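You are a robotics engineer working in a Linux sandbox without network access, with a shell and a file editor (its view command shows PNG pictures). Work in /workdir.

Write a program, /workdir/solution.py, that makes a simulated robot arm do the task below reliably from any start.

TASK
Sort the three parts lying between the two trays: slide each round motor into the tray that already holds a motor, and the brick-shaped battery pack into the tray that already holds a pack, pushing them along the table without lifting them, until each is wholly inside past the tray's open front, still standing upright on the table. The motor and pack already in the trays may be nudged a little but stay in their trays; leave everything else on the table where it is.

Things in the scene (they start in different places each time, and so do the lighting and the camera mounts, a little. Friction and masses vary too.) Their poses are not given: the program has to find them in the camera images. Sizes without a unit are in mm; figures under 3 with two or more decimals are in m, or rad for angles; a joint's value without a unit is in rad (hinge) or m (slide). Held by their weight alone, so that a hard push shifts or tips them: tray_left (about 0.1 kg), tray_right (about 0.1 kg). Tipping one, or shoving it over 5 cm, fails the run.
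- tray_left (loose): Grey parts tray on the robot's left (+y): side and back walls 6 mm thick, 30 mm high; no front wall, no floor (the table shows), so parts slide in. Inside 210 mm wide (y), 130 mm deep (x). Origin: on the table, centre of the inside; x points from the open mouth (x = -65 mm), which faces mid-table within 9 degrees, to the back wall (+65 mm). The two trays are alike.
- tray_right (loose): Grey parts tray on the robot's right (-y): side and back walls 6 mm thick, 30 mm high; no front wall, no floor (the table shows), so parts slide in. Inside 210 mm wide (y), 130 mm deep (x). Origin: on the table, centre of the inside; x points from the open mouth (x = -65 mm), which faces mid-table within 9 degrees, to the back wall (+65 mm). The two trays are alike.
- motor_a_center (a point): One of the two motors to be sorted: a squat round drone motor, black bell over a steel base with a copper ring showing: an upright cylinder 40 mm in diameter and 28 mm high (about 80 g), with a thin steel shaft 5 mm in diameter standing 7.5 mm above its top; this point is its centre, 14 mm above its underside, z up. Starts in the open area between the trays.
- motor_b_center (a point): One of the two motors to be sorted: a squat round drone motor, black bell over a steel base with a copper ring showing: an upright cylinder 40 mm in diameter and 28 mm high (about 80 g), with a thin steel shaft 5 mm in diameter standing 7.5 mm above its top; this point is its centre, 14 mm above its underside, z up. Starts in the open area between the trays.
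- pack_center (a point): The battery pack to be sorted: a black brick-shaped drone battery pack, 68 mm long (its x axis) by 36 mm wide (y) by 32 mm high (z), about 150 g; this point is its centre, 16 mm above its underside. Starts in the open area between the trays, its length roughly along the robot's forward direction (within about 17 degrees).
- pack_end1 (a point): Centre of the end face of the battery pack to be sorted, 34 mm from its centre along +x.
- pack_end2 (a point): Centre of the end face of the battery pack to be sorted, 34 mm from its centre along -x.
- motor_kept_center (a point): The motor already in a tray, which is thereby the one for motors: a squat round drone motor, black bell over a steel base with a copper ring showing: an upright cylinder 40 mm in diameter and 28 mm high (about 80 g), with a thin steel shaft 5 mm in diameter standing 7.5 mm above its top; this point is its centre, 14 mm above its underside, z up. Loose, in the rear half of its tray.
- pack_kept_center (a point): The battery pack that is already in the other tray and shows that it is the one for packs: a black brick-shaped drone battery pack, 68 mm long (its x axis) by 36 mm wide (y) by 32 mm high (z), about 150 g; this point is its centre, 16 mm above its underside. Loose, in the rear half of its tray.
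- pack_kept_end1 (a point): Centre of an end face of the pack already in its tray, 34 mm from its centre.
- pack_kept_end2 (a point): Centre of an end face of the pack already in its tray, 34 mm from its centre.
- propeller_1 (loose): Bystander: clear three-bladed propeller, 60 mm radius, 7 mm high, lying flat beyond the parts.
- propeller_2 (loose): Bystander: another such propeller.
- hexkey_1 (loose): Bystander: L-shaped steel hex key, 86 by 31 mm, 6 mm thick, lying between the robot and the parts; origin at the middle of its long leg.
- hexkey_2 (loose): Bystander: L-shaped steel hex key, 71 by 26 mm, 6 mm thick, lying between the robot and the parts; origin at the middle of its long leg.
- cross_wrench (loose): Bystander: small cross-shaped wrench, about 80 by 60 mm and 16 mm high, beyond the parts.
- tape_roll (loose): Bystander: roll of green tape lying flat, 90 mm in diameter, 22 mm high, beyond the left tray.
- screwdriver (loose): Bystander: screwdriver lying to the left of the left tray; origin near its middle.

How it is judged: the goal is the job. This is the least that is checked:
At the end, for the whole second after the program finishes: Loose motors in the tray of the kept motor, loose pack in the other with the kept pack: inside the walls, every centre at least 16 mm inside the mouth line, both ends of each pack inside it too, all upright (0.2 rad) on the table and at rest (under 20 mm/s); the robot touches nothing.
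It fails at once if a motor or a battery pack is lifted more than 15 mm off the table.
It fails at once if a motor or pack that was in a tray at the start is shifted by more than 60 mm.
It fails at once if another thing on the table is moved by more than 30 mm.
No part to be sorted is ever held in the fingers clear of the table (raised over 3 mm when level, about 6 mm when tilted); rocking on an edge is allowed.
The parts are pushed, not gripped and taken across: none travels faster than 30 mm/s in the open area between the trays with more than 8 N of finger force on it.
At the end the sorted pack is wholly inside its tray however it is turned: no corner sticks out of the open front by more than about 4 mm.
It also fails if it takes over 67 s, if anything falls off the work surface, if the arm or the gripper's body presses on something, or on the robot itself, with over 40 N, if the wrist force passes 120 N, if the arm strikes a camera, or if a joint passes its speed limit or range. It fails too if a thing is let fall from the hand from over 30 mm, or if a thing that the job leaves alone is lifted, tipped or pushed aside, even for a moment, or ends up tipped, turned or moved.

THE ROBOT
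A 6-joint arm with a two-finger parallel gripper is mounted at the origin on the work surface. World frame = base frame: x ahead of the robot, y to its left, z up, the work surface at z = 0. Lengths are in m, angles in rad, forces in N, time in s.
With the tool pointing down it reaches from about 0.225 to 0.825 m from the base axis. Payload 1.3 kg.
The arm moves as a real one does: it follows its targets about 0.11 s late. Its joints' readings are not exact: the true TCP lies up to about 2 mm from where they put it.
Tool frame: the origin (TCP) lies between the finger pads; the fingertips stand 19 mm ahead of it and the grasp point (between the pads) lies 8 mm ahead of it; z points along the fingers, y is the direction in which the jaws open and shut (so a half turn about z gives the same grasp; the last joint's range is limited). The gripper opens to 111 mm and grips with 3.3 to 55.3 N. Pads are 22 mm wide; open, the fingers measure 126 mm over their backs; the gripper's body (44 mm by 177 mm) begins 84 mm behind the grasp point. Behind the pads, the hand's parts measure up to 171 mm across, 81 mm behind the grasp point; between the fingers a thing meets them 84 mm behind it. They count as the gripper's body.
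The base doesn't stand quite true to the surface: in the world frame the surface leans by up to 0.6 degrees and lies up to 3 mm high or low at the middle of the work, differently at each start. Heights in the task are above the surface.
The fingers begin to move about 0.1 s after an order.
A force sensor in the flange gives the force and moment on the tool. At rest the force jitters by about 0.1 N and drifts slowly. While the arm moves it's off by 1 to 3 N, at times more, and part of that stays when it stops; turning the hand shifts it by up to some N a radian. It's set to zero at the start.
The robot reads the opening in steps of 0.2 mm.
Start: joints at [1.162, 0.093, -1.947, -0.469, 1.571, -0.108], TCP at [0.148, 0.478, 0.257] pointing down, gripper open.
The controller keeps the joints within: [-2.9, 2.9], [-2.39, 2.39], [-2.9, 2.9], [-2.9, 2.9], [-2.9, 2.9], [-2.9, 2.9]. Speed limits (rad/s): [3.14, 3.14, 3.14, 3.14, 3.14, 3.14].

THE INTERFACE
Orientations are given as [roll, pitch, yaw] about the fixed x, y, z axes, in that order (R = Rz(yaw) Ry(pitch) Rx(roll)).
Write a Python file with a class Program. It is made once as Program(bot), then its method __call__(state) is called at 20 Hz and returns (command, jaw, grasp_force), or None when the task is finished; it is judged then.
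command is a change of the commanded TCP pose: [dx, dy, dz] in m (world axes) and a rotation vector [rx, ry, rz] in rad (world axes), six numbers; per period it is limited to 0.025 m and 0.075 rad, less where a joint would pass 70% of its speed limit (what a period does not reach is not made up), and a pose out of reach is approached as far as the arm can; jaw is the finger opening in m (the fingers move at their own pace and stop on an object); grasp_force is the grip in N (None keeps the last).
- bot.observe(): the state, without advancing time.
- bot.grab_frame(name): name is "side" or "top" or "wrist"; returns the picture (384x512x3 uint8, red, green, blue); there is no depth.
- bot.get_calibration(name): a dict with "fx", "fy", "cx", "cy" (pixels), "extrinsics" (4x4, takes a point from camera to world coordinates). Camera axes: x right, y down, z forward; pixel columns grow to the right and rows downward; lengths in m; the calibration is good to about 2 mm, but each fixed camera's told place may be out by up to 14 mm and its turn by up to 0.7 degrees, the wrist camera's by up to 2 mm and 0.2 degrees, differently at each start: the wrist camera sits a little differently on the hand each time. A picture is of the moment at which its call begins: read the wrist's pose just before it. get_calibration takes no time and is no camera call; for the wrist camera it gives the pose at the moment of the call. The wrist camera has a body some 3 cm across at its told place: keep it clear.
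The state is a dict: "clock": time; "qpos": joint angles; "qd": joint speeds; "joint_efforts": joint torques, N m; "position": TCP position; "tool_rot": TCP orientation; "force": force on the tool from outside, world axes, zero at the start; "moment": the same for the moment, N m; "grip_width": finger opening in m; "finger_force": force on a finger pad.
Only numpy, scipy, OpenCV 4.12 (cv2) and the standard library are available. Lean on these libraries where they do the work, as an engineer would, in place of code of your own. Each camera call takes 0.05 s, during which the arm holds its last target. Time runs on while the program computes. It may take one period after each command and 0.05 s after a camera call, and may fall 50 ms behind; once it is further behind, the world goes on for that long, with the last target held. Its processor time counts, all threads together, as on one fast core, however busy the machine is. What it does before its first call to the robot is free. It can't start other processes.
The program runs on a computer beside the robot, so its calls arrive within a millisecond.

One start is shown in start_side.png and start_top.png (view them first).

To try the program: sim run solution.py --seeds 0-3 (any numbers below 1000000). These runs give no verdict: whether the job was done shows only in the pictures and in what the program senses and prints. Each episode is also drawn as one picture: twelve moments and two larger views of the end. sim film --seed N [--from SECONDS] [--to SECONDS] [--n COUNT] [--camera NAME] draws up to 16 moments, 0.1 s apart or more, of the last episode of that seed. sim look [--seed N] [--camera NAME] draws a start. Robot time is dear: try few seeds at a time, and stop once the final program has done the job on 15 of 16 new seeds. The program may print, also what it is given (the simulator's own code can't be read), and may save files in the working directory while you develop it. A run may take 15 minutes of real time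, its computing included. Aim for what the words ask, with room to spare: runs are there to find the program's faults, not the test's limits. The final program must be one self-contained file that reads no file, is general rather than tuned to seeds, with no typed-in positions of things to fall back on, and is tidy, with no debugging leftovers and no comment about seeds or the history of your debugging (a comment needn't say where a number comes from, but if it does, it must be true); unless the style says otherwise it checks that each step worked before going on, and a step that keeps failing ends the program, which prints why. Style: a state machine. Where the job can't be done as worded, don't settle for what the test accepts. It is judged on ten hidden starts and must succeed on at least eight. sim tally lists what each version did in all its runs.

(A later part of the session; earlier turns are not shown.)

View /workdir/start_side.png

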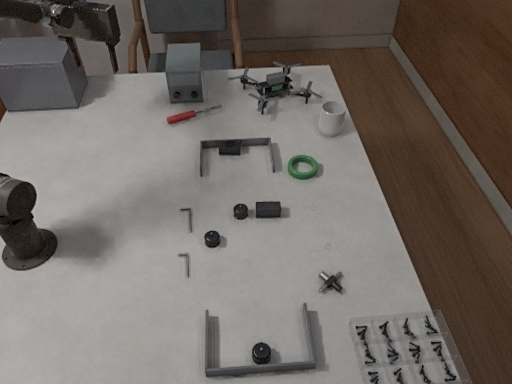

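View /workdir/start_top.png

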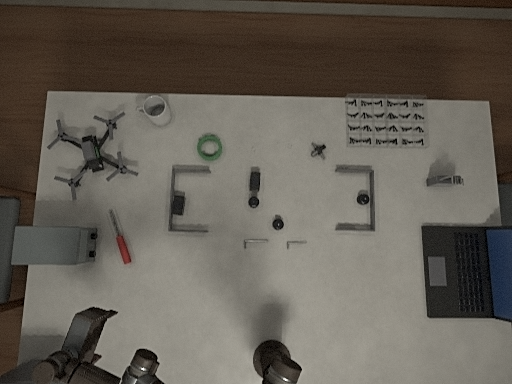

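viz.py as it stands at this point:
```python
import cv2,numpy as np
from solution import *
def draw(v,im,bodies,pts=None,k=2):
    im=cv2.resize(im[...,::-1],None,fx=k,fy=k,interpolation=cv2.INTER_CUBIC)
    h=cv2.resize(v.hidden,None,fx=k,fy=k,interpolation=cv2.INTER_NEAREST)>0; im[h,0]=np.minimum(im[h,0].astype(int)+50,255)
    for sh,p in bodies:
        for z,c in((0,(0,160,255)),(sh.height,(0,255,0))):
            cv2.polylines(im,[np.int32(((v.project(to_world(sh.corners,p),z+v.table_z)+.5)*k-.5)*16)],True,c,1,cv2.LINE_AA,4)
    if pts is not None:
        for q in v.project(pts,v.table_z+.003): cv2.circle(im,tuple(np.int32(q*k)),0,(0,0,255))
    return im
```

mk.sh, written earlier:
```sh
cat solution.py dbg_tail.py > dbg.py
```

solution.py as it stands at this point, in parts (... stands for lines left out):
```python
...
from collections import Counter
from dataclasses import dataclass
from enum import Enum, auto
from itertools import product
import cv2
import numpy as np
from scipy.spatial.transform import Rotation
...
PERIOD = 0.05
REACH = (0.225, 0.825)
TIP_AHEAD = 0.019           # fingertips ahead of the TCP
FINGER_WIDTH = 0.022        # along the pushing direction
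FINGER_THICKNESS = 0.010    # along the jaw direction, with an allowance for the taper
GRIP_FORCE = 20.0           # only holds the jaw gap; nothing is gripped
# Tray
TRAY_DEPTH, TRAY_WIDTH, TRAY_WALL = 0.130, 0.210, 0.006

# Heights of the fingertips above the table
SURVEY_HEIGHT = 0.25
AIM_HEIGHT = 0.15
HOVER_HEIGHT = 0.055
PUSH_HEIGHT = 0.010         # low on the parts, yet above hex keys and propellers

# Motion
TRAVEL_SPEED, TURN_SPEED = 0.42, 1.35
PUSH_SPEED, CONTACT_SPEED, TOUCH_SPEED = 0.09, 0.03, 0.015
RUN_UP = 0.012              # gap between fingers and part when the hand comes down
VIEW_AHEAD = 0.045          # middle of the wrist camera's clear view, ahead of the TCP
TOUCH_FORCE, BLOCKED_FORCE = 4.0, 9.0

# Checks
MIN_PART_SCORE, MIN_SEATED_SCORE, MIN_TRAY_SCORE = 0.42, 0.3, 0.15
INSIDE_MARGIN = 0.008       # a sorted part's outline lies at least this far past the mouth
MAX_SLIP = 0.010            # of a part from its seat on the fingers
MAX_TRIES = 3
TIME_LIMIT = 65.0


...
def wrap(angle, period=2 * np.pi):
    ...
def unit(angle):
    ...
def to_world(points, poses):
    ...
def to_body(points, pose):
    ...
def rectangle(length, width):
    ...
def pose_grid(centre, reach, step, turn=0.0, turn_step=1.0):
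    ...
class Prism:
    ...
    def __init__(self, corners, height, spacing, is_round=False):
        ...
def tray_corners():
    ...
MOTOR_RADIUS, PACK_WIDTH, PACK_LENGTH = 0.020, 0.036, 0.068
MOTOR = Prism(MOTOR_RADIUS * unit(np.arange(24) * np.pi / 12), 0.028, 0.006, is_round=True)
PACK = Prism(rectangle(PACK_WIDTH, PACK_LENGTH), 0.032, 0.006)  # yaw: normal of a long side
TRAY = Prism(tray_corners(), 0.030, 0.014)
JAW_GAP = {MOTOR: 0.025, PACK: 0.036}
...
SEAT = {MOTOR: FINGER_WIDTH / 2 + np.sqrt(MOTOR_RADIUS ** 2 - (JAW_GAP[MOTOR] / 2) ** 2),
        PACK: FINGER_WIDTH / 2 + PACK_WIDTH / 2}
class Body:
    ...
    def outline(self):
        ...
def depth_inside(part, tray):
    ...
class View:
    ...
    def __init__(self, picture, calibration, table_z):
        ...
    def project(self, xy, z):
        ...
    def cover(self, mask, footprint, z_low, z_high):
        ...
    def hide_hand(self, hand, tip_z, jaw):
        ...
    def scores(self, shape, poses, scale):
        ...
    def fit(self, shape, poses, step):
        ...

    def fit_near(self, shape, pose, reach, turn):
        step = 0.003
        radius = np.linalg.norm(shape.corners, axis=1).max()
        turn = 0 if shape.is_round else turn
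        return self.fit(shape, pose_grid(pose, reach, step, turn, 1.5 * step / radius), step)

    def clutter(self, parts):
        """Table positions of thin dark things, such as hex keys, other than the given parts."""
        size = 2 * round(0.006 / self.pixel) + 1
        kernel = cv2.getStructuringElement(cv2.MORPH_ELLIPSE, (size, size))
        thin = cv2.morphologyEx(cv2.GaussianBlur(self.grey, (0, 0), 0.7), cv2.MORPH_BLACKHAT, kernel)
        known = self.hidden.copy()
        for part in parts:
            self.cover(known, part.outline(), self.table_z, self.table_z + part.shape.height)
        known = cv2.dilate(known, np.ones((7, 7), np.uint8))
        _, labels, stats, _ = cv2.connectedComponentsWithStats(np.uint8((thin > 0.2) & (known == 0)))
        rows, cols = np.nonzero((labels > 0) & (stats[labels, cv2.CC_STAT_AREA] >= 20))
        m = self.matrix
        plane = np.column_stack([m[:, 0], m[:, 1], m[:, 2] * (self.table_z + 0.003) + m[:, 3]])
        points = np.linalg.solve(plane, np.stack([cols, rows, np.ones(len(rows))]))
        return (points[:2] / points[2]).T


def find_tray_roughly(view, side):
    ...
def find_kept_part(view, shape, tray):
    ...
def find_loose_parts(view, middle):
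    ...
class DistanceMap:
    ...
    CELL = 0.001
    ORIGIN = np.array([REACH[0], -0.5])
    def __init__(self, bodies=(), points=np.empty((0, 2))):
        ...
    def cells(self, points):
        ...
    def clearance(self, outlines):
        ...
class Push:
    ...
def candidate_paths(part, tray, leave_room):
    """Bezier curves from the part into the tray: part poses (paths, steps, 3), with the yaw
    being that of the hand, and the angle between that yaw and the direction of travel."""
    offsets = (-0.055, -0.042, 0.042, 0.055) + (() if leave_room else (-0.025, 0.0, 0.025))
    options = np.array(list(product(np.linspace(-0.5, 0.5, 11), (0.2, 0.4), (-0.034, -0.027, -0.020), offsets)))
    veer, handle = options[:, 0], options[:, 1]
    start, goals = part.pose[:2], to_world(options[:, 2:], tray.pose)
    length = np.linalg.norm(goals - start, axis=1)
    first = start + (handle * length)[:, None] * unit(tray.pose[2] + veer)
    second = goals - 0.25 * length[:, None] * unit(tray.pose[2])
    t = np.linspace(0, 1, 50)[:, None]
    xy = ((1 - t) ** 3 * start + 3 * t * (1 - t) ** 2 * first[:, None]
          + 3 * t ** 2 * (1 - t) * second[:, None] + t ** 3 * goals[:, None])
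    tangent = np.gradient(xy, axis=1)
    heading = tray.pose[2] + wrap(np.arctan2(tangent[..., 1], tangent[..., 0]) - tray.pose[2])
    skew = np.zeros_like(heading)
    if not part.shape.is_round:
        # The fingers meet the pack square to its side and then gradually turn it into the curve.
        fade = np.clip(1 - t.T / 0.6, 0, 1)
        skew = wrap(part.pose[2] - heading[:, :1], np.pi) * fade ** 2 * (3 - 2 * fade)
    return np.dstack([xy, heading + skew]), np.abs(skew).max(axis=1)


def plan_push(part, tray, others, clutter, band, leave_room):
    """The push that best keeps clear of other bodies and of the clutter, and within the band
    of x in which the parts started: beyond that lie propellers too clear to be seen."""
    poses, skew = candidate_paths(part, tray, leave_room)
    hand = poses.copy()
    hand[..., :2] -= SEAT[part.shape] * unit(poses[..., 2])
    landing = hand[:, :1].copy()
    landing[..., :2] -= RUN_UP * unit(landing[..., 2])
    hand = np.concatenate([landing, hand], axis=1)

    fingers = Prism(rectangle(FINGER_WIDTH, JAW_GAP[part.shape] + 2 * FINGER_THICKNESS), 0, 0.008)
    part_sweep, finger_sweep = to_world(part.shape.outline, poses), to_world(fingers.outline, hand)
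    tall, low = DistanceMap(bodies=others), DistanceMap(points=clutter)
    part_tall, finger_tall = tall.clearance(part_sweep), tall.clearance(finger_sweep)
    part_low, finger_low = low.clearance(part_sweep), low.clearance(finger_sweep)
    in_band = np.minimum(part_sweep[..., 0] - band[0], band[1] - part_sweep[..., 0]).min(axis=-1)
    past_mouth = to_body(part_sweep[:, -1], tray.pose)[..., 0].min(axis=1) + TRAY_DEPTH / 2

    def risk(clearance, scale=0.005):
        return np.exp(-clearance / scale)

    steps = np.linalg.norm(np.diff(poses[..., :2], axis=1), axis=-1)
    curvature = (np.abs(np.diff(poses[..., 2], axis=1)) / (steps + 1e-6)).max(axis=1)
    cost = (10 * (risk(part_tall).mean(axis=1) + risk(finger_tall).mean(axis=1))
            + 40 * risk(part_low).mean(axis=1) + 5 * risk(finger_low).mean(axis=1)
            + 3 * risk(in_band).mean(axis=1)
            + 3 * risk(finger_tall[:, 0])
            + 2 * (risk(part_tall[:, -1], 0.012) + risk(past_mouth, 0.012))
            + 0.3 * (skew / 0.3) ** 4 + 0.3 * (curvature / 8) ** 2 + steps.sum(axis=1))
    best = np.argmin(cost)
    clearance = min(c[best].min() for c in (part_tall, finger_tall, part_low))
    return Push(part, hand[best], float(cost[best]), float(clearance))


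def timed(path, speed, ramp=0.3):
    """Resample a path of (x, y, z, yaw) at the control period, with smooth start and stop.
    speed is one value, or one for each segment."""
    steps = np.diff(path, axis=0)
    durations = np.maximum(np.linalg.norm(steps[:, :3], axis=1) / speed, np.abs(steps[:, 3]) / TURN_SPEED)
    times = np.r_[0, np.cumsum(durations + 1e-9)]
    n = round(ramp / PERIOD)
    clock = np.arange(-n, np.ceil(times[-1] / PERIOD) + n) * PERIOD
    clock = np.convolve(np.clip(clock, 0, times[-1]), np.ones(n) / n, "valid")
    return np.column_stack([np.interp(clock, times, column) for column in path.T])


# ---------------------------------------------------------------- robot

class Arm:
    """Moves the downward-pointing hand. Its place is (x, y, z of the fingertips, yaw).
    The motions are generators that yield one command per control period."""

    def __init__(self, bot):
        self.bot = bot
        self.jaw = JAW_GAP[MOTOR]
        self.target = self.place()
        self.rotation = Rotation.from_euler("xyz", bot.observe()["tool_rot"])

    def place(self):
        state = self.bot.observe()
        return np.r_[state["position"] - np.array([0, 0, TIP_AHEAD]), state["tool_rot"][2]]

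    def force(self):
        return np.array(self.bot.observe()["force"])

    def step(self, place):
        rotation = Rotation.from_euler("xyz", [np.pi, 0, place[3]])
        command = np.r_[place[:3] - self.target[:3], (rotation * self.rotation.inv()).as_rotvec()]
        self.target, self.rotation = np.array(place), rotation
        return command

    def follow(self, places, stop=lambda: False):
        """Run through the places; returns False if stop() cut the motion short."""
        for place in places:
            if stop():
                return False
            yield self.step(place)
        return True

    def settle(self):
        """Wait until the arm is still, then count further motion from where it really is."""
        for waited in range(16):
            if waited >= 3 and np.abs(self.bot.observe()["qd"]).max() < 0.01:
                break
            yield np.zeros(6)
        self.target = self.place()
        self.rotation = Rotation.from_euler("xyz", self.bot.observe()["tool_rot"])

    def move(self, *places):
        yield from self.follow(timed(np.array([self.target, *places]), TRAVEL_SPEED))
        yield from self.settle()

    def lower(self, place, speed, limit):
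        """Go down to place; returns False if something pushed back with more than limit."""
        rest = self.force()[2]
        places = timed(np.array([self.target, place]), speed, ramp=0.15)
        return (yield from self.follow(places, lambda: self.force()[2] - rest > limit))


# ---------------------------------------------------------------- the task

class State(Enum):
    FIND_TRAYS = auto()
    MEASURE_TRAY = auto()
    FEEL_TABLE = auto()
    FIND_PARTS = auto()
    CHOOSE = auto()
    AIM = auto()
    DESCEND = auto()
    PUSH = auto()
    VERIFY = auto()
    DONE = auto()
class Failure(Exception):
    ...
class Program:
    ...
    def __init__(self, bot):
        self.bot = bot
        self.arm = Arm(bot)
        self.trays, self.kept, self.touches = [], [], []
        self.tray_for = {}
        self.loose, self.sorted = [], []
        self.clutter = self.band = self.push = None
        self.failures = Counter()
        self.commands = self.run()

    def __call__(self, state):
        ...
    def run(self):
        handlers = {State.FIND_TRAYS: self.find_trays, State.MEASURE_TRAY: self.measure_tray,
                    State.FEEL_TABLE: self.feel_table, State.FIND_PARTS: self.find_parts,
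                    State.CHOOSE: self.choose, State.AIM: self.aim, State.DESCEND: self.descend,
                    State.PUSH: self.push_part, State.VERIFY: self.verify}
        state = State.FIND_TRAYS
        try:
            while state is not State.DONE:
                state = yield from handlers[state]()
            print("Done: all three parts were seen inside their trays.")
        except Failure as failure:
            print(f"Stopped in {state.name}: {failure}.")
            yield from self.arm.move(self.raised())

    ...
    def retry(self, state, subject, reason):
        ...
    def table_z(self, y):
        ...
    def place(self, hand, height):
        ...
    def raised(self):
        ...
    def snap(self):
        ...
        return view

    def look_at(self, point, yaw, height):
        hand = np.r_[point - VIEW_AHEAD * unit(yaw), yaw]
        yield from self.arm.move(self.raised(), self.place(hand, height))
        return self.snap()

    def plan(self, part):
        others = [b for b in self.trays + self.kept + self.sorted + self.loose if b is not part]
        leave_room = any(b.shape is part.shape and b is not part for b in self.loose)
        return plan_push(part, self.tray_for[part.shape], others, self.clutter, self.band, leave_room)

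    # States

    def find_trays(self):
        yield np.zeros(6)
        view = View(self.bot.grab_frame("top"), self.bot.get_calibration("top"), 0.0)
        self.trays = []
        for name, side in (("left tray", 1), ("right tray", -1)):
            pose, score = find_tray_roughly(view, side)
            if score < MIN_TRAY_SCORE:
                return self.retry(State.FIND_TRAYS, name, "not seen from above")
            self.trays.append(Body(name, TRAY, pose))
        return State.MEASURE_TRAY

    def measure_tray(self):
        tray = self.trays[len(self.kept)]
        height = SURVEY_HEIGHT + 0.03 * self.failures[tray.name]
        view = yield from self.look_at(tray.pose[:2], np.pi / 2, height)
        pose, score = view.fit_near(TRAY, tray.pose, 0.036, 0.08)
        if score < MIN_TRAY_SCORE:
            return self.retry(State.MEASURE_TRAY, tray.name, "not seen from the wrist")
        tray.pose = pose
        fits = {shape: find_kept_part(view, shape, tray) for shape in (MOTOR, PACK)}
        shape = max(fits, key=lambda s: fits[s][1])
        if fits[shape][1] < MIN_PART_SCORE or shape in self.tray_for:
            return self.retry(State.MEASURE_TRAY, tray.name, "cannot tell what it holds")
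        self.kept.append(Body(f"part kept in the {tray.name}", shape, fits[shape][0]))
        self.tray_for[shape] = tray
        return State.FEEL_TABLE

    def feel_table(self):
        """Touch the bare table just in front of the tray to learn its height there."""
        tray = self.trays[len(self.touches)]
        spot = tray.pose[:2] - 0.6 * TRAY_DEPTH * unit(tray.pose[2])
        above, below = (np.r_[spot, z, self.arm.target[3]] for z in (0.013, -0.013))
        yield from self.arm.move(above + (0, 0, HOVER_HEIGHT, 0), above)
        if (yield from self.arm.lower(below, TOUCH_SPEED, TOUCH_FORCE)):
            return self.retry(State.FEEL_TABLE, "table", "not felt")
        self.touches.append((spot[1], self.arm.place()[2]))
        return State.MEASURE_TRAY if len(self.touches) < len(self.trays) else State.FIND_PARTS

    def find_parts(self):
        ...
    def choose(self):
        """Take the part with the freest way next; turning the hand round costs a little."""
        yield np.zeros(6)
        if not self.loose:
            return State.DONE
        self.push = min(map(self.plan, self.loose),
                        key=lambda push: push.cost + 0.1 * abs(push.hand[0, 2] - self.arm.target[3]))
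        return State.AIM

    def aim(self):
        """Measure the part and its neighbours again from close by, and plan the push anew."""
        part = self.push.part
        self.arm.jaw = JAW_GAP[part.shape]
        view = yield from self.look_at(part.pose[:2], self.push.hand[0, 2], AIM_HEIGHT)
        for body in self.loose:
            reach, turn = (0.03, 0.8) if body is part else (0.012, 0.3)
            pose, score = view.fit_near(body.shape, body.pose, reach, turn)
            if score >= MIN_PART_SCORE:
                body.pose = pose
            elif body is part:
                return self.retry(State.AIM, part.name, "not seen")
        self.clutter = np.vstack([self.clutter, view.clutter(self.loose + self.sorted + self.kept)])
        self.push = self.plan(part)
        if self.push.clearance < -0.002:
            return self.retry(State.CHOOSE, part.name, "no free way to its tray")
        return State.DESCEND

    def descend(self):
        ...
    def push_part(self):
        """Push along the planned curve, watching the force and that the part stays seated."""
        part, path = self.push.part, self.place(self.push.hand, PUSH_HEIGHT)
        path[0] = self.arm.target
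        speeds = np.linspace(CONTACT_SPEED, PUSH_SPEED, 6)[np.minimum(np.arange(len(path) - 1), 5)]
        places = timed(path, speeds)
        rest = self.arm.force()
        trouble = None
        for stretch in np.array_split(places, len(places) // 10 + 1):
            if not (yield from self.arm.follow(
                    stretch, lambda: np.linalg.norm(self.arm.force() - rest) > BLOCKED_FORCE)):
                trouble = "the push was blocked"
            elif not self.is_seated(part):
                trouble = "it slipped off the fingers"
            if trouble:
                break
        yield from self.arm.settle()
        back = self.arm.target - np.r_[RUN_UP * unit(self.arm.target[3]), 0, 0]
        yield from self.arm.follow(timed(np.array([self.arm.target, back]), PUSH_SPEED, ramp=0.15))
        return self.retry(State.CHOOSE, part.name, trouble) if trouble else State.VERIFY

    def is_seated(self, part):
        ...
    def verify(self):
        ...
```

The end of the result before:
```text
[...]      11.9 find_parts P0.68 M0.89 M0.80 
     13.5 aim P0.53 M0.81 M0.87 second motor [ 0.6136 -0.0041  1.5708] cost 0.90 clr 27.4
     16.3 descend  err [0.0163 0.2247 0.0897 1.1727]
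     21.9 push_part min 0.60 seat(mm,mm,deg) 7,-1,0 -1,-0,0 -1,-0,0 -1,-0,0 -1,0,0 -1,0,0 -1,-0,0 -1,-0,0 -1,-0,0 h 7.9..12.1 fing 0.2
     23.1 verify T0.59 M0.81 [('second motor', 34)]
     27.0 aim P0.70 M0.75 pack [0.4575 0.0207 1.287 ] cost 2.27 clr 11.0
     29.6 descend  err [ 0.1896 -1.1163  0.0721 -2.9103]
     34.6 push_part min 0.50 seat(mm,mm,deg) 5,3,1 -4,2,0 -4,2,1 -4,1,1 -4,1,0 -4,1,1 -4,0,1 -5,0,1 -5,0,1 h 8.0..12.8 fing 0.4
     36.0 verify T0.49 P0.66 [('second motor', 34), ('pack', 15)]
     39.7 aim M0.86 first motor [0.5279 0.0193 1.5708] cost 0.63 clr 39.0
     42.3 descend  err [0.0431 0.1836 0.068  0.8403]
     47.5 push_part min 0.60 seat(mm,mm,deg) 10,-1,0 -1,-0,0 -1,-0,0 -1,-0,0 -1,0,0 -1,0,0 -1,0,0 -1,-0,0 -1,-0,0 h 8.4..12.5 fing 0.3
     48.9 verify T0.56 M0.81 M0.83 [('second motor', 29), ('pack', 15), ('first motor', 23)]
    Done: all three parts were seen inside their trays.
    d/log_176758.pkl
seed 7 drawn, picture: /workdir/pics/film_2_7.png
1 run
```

```bash
cd /workdir; cat > show.py <<'E'
import sys,pickle
from viz import *
L,plans=pickle.load(open(sys.argv[1],'rb'))
S={'M':MOTOR,'P':PACK,'T':TRAY}
out=[];n=0
for i,l in enumerate(L):
    if l['state']=='push_part' and L[i+1]['state']=='push_part': continue
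    v=View(l['im'],l['c'],l['z'])
    im=draw(v,l['im'],[(S[a],b) for a,b,c in l['fits'] if c>.4],v.clutter([Body('',S[a],b) for a,b,c in l['fits']]) if 0 else None,k=1)
    if l['state']=='aim':
        h,cl,_=plans[min(n,len(plans)-1)];n+=1
        for q in v.project(cl,l['z']+.003): cv2.circle(im,tuple(np.int32(q)),0,(0,0,255))
        cv2.polylines(im,[np.int32(v.project(h[:,:2],l['z']+.01))],False,(255,0,0))
    cv2.putText(im,l['state'],(5,15),0,.5,(255,255,255));out.append(im)
while len(out)%4: out.append(out[0]*0)
cv2.imwrite('m.png',np.vstack([np.hstack(out[i:i+4]) for i in range(0,len(out),4)]))
E
python3 show.py d/log_176758.pkl
```

View /workdir/m.png

View /workdir/pics/film_2_7.png

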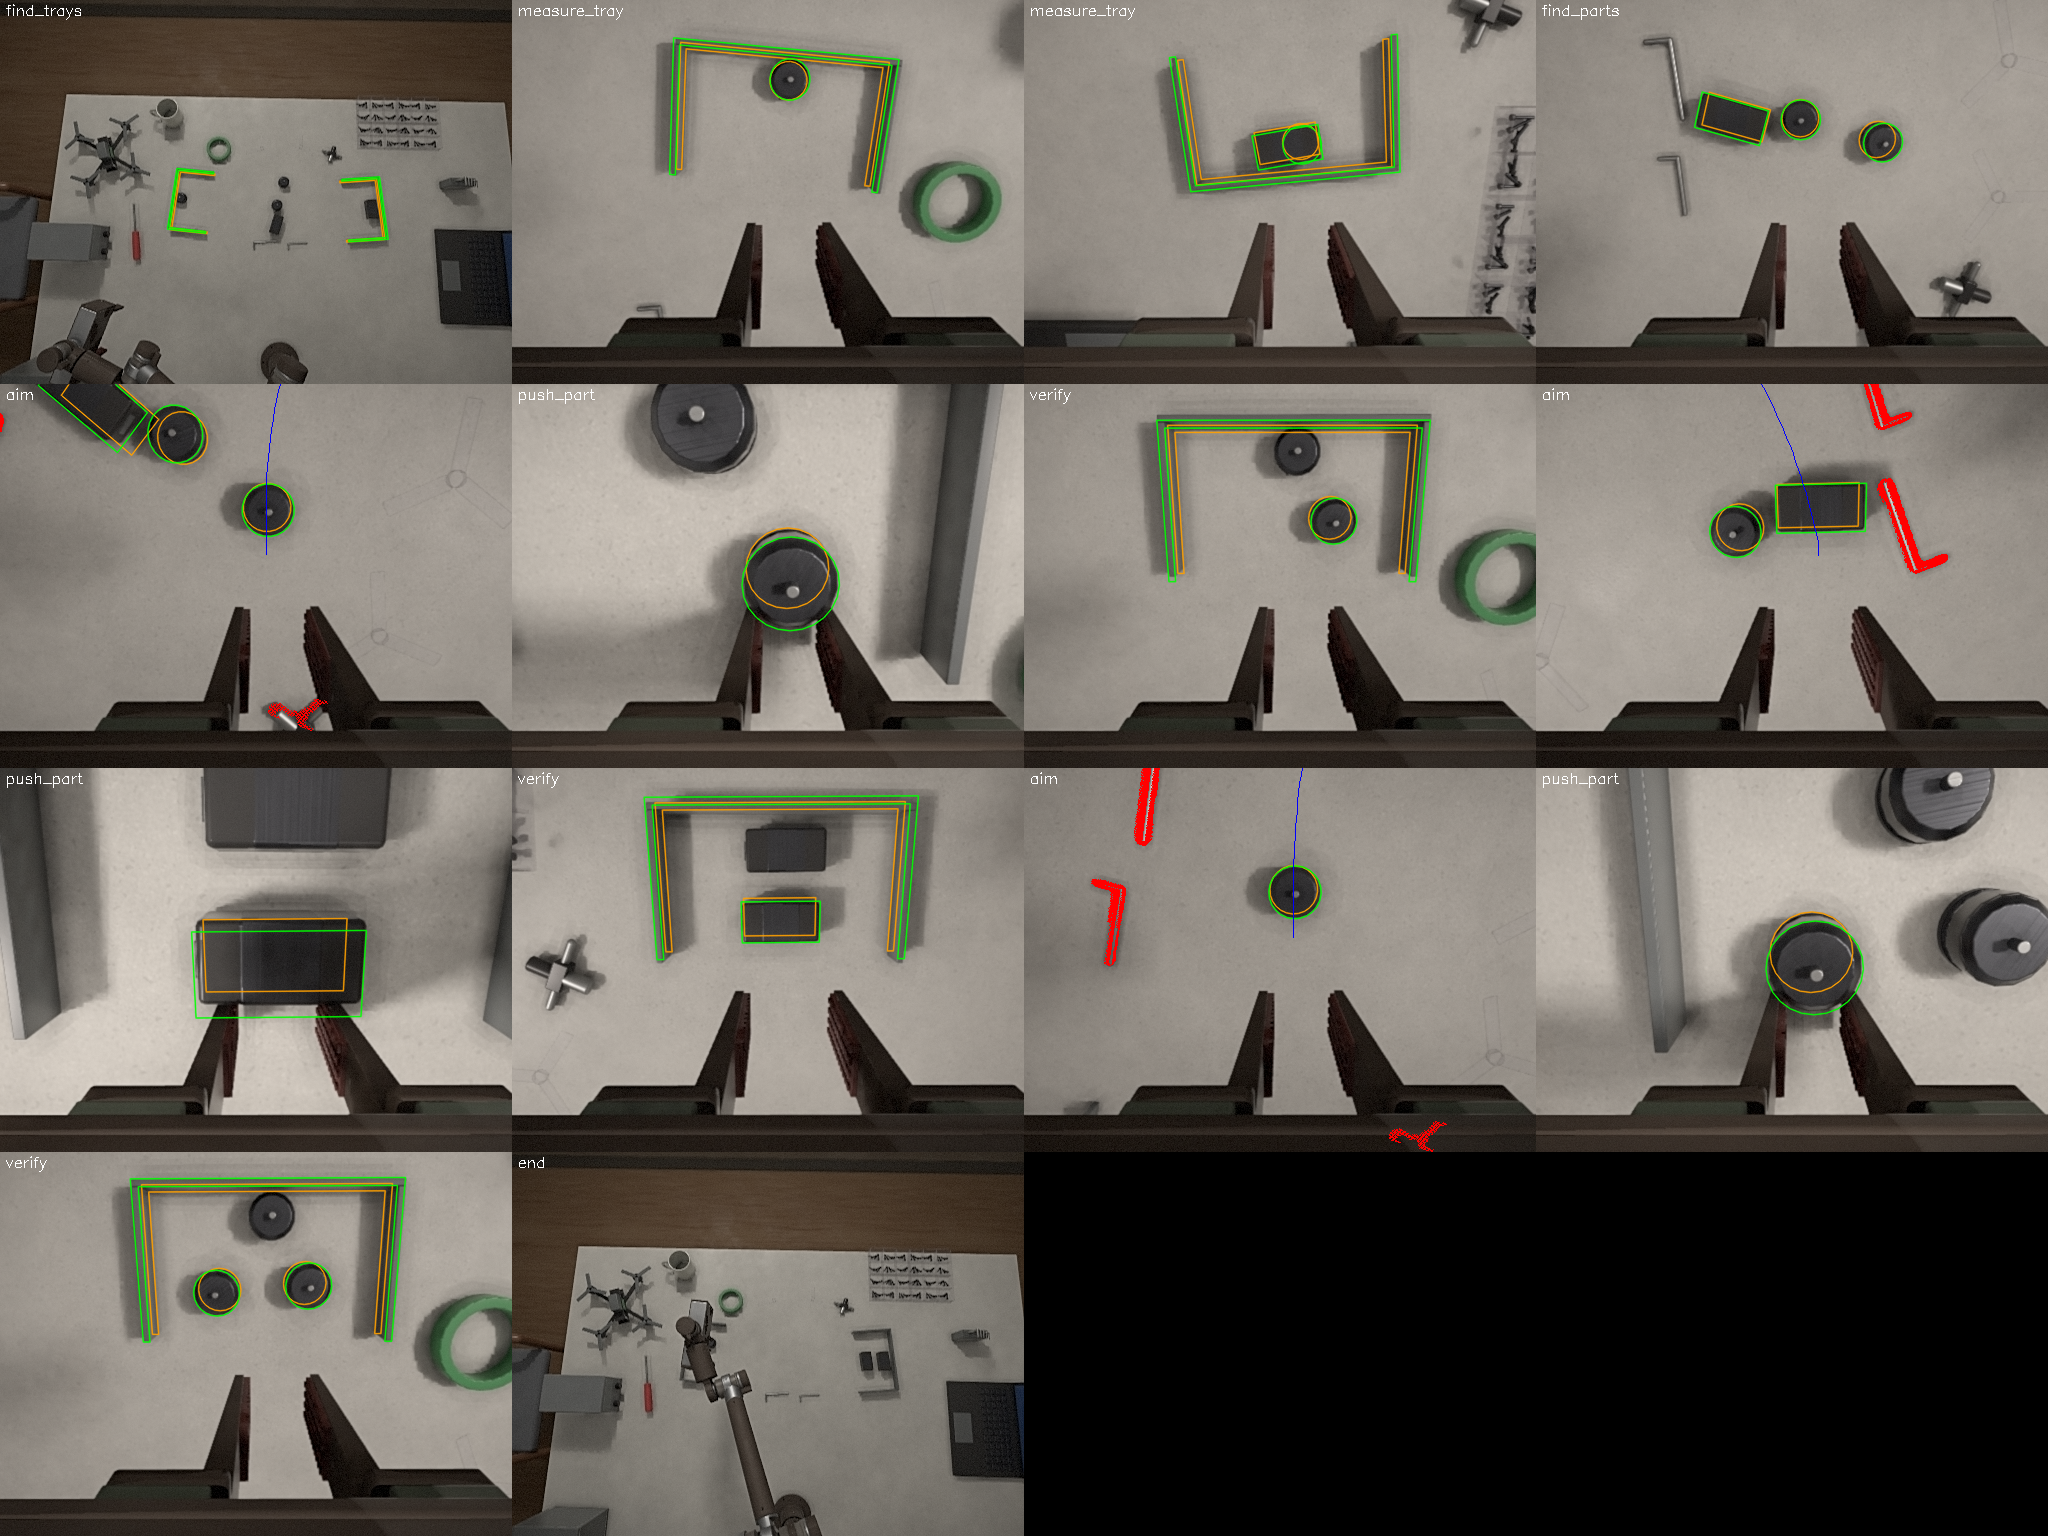

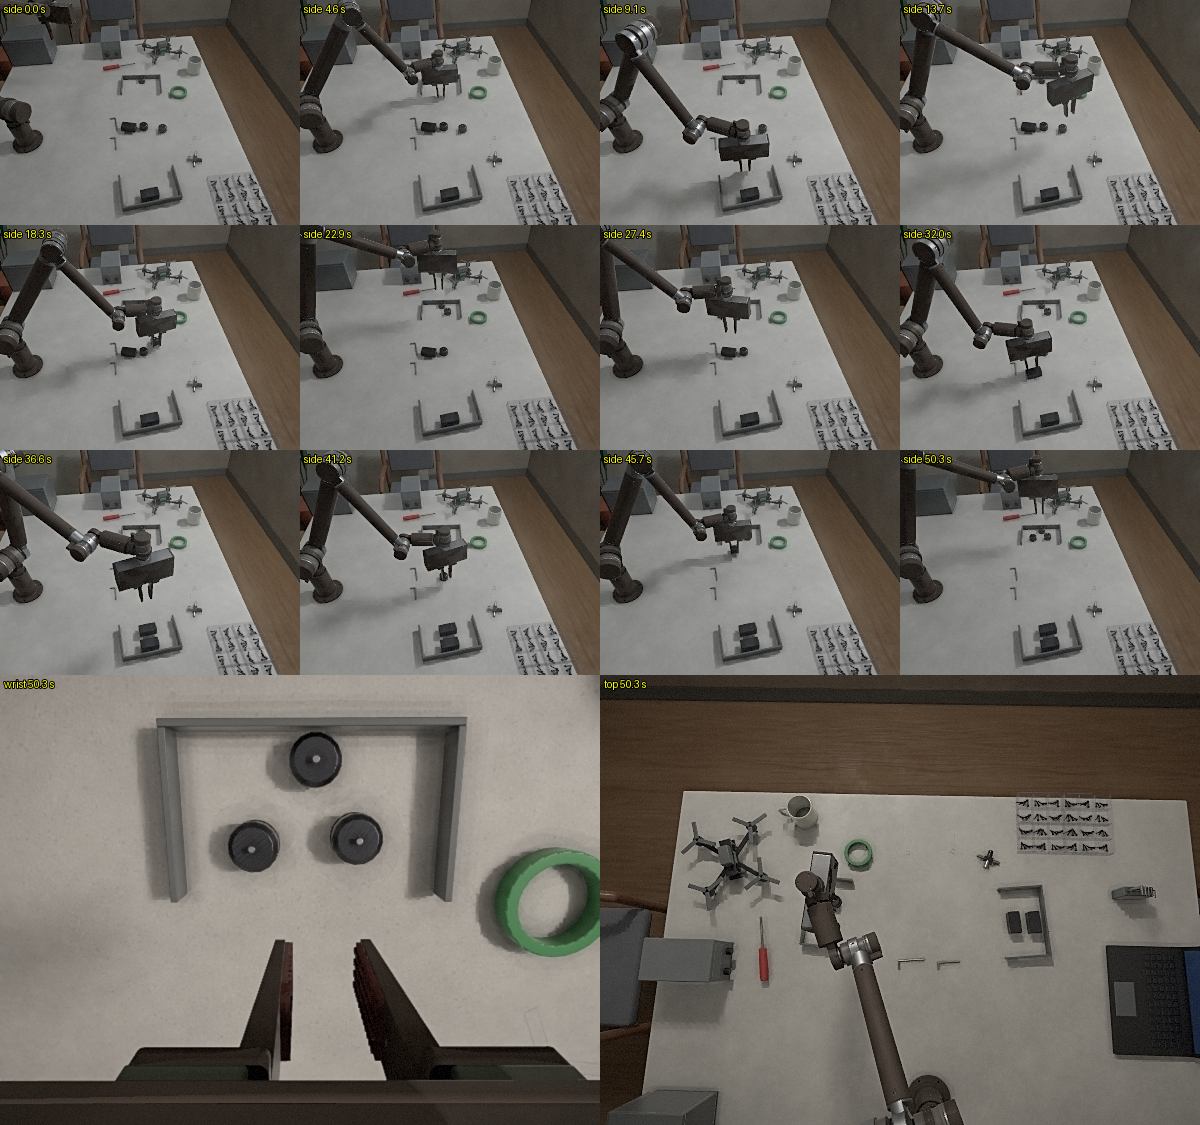

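```bash
cd /workdir; python3 - <<'E'
s=open('solution.py').read()
def rep(a,b):
    global s
    assert s.count(a)==1,a
    s=s.replace(a,b)
rep("PUSH_HEIGHT = 0.010 ","PUSH_HEIGHT = 0.011 ")
rep("""    offsets = (-0.055, -0.042, 0.042, 0.055) + (() if leave_room else (-0.025, 0.0, 0.025))
""","""    offsets = [-0.055, -0.042, 0.042, 0.055] + ([] if leave_room else [-0.025, 0.0, 0.025])
    along, across = to_body(part.pose[:2], tray.pose)
    if along > -TRAY_DEPTH:     # already at the mouth: allow going straight in
        offsets.append(across)
""")
rep("""    in_band = np.minimum(part_sweep[..., 0] - band[0], band[1] - part_sweep[..., 0]).min(axis=-1)
""","""    part_band, finger_band = (np.minimum(x - band[0], band[1] - x).min(axis=-1)
                              for x in (part_sweep[..., 0], finger_sweep[..., 0]))
""")
rep("+ 3 * risk(in_band).mean(axis=1)","+ 3 * risk(part_band).mean(axis=1) + risk(finger_band, 0.010).mean(axis=1)")
rep("""        tray = self.trays[len(self.kept)]
""","""        tray = self.trays[len(self.touches)]
""")
rep("""        fits = {shape: find_kept_part(view, shape, tray) for shape in (MOTOR, PACK)}
        shape = max(fits, key=lambda s: fits[s][1])
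        if fits[shape][1] < MIN_PART_SCORE or shape in self.tray_for:
            return self.retry(State.MEASURE_TRAY, tray.name, "cannot tell what it holds")
        self.kept.append(Body(f"part kept in the {tray.name}", shape, fits[shape][0]))
        self.tray_for[shape] = tray
        return State.FEEL_TABLE
""","""        self.contents[tray] = {shape: find_kept_part(view, shape, tray) for shape in (MOTOR, PACK)}
        if max(score for _, score in self.contents[tray].values()) < MIN_KEPT_SCORE:
            return self.retry(State.MEASURE_TRAY, tray.name, "no part seen in it")
        return State.FEEL_TABLE
""")
rep("else State.FIND_PARTS\n",'''else State.ASSIGN_TRAYS

    def assign_trays(self):
        """Decide which tray holds the motor and which the pack, from both trays' pictures."""
        yield np.zeros(6)
        options = [dict(zip(shapes, self.trays)) for shapes in ((MOTOR, PACK), (PACK, MOTOR))]
        totals = [sum(self.contents[tray][shape][1] for shape, tray in option.items()) for option in options]
        if abs(totals[0] - totals[1]) < MIN_ASSIGNMENT_LEAD:
            self.touches = []
            return self.retry(State.MEASURE_TRAY, "trays", "cannot tell which holds the motor")
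        self.tray_for = options[np.argmax(totals)]
        self.kept = [Body(f"part kept in the {tray.name}", shape, self.contents[tray][shape][0])
                     for shape, tray in self.tray_for.items()]
        return State.FIND_PARTS
''')
rep("    FIND_PARTS = auto()","    ASSIGN_TRAYS = auto()\n    FIND_PARTS = auto()")
rep("""State.FEEL_TABLE: self.feel_table, State.FIND_PARTS: self.find_parts,
                    State.CHOOSE: self.choose, State.AIM: self.aim, State.DESCEND: self.descend,
""","""State.FEEL_TABLE: self.feel_table, State.ASSIGN_TRAYS: self.assign_trays,
                    State.FIND_PARTS: self.find_parts, State.CHOOSE: self.choose,
                    State.AIM: self.aim, State.DESCEND: self.descend,
""")
rep("""        self.trays, self.kept, self.touches = [], [], []
        self.tray_for = {}
        self.loose, self.sorted = [], []
        self.clutter = self.band = self.push = None
""","""        self.trays = []
        self.touches = []       # (y, z) of the table where it was felt
        self.contents = {}      # tray -> shape -> (pose, score) of the best fit in it
        self.tray_for = {}      # shape -> tray
        self.kept, self.loose, self.sorted = [], [], []
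        self.clutter = self.band = self.push = None
""")
rep("MIN_PART_SCORE, MIN_SEATED_SCORE, MIN_TRAY_SCORE = 0.42, 0.3, 0.15","""MIN_PART_SCORE, MIN_TRAY_SCORE = 0.42, 0.15     # outline scores run from 0 (nothing) to 1
MIN_KEPT_SCORE = MIN_SEATED_SCORE = 0.3         # a wall or the fingers adjoin these parts
MIN_ASSIGNMENT_LEAD = 0.15""")
rep("""    def plan(self, part):
""","""    def plan(self, part, clutter):
""")
rep("others, self.clutter, self.band","others, clutter, self.band")
rep("min(map(self.plan, self.loose),","min((self.plan(part, self.clutter) for part in self.loose),")
rep("""        self.clutter = np.vstack([self.clutter, view.clutter(self.loose + self.sorted + self.kept)])
        self.push = self.plan(part)
""","""        self.push = self.plan(part, np.vstack([self.clutter, view.clutter(self.loose)]))
""")
rep("""        return self.retry(State.CHOOSE, part.name, trouble) if trouble else State.VERIFY
""","""        if trouble and depth_inside(part, self.tray_for[part.shape]) < 0:
            return self.retry(State.CHOOSE, part.name, trouble)
        return State.VERIFY
""")
rep("def clutter(self, parts):","def clutter(self, parts):")
open('solution.py','w').write(s)
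E
sh mk.sh; sim run dbg.py --seeds 2-6
```

```text
seed 2: ran (51.94 s, 0.64 s of it while the program computed)
  peaks (forces smoothed over 0.04 s; joint_speed as a share of its limit): {'wrist_N': 14.31, 'joint_speed': 0.49}
  printed:
      0.2 find_trays T0.78 T0.68 
      2.2 measure_tray T0.75 M0.27 P0.44 
      4.9 feel_table  [[0.2117 0.0007]]
      7.7 measure_tray T0.50 M0.76 P0.39 
     10.6 feel_table  [[-0.2151 -0.0021]]
     12.3 find_parts P0.63 M0.83 M0.75 
     15.7 aim P0.56 M0.86 M0.69 first motor [0.5314 0.0639 1.5708] cost 0.73 clr 23.4
     18.4 descend  err [ 0.2538 -0.9343  0.0664 -2.0686]
     24.6 push_part min 0.60 seat(mm,mm,deg) 10,1,0 -2,-2,0 -2,-1,0 -3,-1,0 -2,-1,0 -2,-1,0 -2,-1,0 -2,-1,0 -2,-1,0 -2,-1,0 h 10.6..11.1 fing 0.1
     25.9 verify T0.56 M0.79 [('first motor', 26)]
     27.8 aim P0.76 M0.84 second motor [ 0.6188 -0.0024  1.5708] cost 1.53 clr 23.2
     30.5 descend  err [-0.0353 -0.407   0.02   -0.6448]
     36.2 push_part min 0.62 seat(mm,mm,deg) 9,3,0 -2,-1,0 -2,-1,0 -3,-1,0 -2,-1,0 -2,-1,0 -2,-1,0 -2,-1,0 -3,-1,0 h 9.1..13.6 fing 0.1
     37.8 verify T0.58 M0.79 M0.78 [('first motor', 27), ('second motor', 29)]
     41.2 aim P0.79 pack [ 0.4578 -0.0175  1.4598] cost 1.01 clr 21.8
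     43.8 descend  err [0.1124 0.3394 0.0724 0.9416]
     49.1 push_part min 0.52 seat(mm,mm,deg) 3,1,1 -1,1,-1 -1,1,-1 -1,1,-1 -1,1,-1 -1,1,-1 -1,1,-1 -1,1,-1 -1,1,-1 h 10.0..11.1 fing 0.2
     50.5 verify T0.74 P0.67 [('first motor', 27), ('second motor', 29), ('pack', 30)]
    Done: all three parts were seen inside their trays.
    d/log_177884.pkl
seed 3: ran (49.5 s, 0.65 s of it while the program computed)
  peaks (forces smoothed over 0.04 s; joint_speed as a share of its limit): {'wrist_N': 18.05, 'joint_speed': 0.42}
  printed:
      0.2 find_trays T0.69 T0.52 
      2.1 measure_tray T0.60 M0.22 P0.46 
      4.8 feel_table  [[ 0.2093 -0.0021]]
      7.5 measure_tray T0.36 M0.86 P0.40 
     10.4 feel_table  [[-0.2374 -0.0033]]
     12.2 find_parts P0.67 M0.76 M0.83 
     13.8 aim P0.79 M0.71 M0.71 pack [ 0.6153 -0.0031  1.8091] cost 1.09 clr 21.2
     16.5 descend  err [-0.053  -0.0494  0.0506 -0.2979]
     21.6 push_part min 0.61 seat(mm,mm,deg) 3,-1,0 -5,-3,0 -5,-2,0 -5,-2,1 -5,-3,1 -5,-2,1 -5,-3,1 -4,-3,1 -5,-2,0 h 8.1..13.5 fing 0.3
     23.0 verify T0.53 P0.56 [('pack', 23)]
     26.9 aim M0.84 M0.82 first motor [ 0.5398 -0.0315  1.5708] cost 0.92 clr 34.4
     30.0 descend  err [0.1002 0.6751 0.1699 0.5135]
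     35.0 push_part min 0.60 seat(mm,mm,deg) 11,1,0 -1,-1,0 -1,-1,0 -0,-1,0 -0,-1,0 -1,-1,0 -1,-1,0 -1,-1,0 -1,-1,0 h 8.4..13.3 fing 0.1
     36.3 verify T0.40 M0.81 [('pack', 23), ('first motor', 33)]
     38.2 aim M0.82 second motor [0.4549 0.0311 1.5708] cost 1.70 clr 27.4
     40.9 descend  err [0.0473 0.0157 0.0672 0.2864]
     46.8 push_part min 0.60 seat(mm,mm,deg) 6,0,0 -0,-1,0 -1,-1,0 -0,-1,0 -1,-1,0 -1,-1,0 -1,-1,0 -1,-1,0 -1,-1,0 -1,-1,0 h 10.5..11.0 fing 0.2
     48.1 verify T0.42 M0.80 M0.82 [('pack', 23), ('first motor', 27), ('second motor', 22)]
    Done: all three parts were seen inside their trays.
    d/log_177780.pkl
seed 4: ran (48.03 s, 0.72 s of it while the program computed)
  peaks (forces smoothed over 0.04 s; joint_speed as a share of its limit): {'wrist_N': 13.01, 'joint_speed': 0.4}
  printed:
      0.2 find_trays T0.62 T0.61 
      2.2 measure_tray T0.50 M0.82 P0.36 
      4.6 feel_table  [[0.2378 0.0036]]
      7.1 measure_tray T0.56 M0.37 P0.61 
      9.8 feel_table  [[-0.2306  0.0044]]
     11.6 find_parts P0.66 M0.79 M0.70 
     13.1 aim P0.54 M0.77 M0.50 first motor [0.5416 0.0284 1.5708] cost 0.81 clr 14.2
     15.6 descend  err [ 0.0479 -0.6718  0.0663 -1.1005]
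     20.6 push_part min 0.55 seat(mm,mm,deg) 12,1,0 -0,-1,0 -0,-1,0 -0,-1,0 0,-1,0 0,-0,0 0,-0,0 0,-0,0 h 10.0..10.9 fing 0.1
     22.0 verify T0.51 M0.74 [('first motor', 36)]
     24.0 aim P0.48 M0.73 second motor [ 0.4618 -0.0493  1.5708] cost 1.40 clr 30.2
     26.6 descend  err [0.2406 0.9468 0.0749 1.4435]
     32.5 push_part min 0.56 seat(mm,mm,deg) 7,-0,0 -0,-0,0 -0,-1,0 0,-0,0 0,-0,0 0,-0,0 0,-0,0 0,-0,0 0,-0,0 0,-0,0 h 10.7..10.9 fing 0.2
     33.9 verify T0.52 M0.74 M0.76 [('first motor', 35), ('second motor', 27)]
     37.3 aim P0.79 pack [0.6131 0.0004 1.5708] cost 1.43 clr 23.6
     40.0 descend  err [-0.1597  1.7411  0.0418  3.212 ]
     45.3 push_part min 0.51 seat(mm,mm,deg) 4,-1,0 -4,-0,0 -4,1,1 -4,1,0 -4,1,0 -4,3,0 -4,1,0 -4,1,0 -4,1,0 h 8.9..12.5 fing 0.5
     46.6 verify T0.57 P0.74 [('first motor', 35), ('second motor', 27), ('pack', 27)]
    Done: all three parts were seen inside their trays.
    d/log_177780.pkl
seed 5: ran (12.8 s, 0.1 s of it while the program computed)
  peaks (forces smoothed over 0.04 s; joint_speed as a share of its limit): {'wrist_N': 7.8, 'joint_speed': 0.38}
  printed:
      0.2 find_trays T0.75 T0.61 
      2.5 measure_tray T0.64 M0.26 P0.40 
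      5.3 feel_table  [[0.2399 0.0012]]
    Trying again, right tray: no part seen in it.
      8.8 measure_tray T0.25 M0.11 P0.23 
    Trying again, right tray: no part seen in it.
     10.1 measure_tray T0.26 M0.12 P0.23 
    Stopped in MEASURE_TRAY: right tray: no part seen in it, after 3 tries.
    d/log_177372.pkl
seed 6: ran (47.64 s, 0.69 s of it while the program computed)
  peaks (forces smoothed over 0.04 s; joint_speed as a share of its limit): {'wrist_N': 12.21, 'joint_speed': 0.45}
  printed:
      0.2 find_trays T0.55 T0.60 
      2.4 measure_tray T0.45 M0.46 P0.82 
      4.9 feel_table  [[0.2203 0.0036]]
      7.4 measure_tray T0.51 M0.82 P0.37 
     10.2 feel_table  [[-0.219   0.0028]]
     12.0 find_parts P0.50 M0.77 M0.76 
     15.6 aim P0.53 M0.88 M0.78 first motor [ 0.5261 -0.0491  1.5708] cost 0.54 clr 39.0
     18.2 descend  err [ 0.0607 -1.0614  0.091  -2.2366]
     22.5 push_part min 0.65 seat(mm,mm,deg) 12,0,0 -1,-2,0 -1,-2,0 -1,-2,0 -1,-2,0 -1,-2,0 -5,-2,0 h 10.0..11.1 fing 0.2
     23.9 verify T0.48 M0.81 [('first motor', 24)]
     25.8 aim P0.47 M0.87 second motor [ 0.6128 -0.0612  1.5708] cost 2.00 clr 15.2
     28.6 descend  err [-0.0053 -0.335   0.0847 -0.0139]
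     33.0 push_part min 0.60 seat(mm,mm,deg) 12,1,0 -1,-2,0 -1,-1,0 -4,-2,0 -1,-2,0 -4,-2,0 -5,-2,0 h 8.8..14.4 fing 0.2
     34.3 verify T0.45 M0.83 M0.87 [('first motor', 25), ('second motor', 23)]
     37.9 aim P0.87 pack [0.4501 0.0566 1.724 ] cost 1.85 clr 8.4
     40.5 descend  err [0.0684 0.0489 0.0868 0.8998]
     44.8 push_part min 0.59 seat(mm,mm,deg) 5,-1,1 -5,-1,0 -5,-0,1 -5,-1,1 -5,-0,0 -5,-1,1 -5,-1,0 h 10.6..10.9 fing 0.3
     46.2 verify T0.49 P0.72 [('first motor', 25), ('second motor', 23), ('pack', 28)]
    Done: all three parts were seen inside their trays.
    d/log_177903.pkl
seed 2 drawn, picture: /workdir/pics/film_7_2.png
seed 3 drawn, picture: /workdir/pics/film_7_3.png
seed 4 drawn, picture: /workdir/pics/film_7_4.png
seed 5 drawn, picture: /workdir/pics/film_7_5.png
seed 6 drawn, picture: /workdir/pics/film_7_6.png
5 run
```

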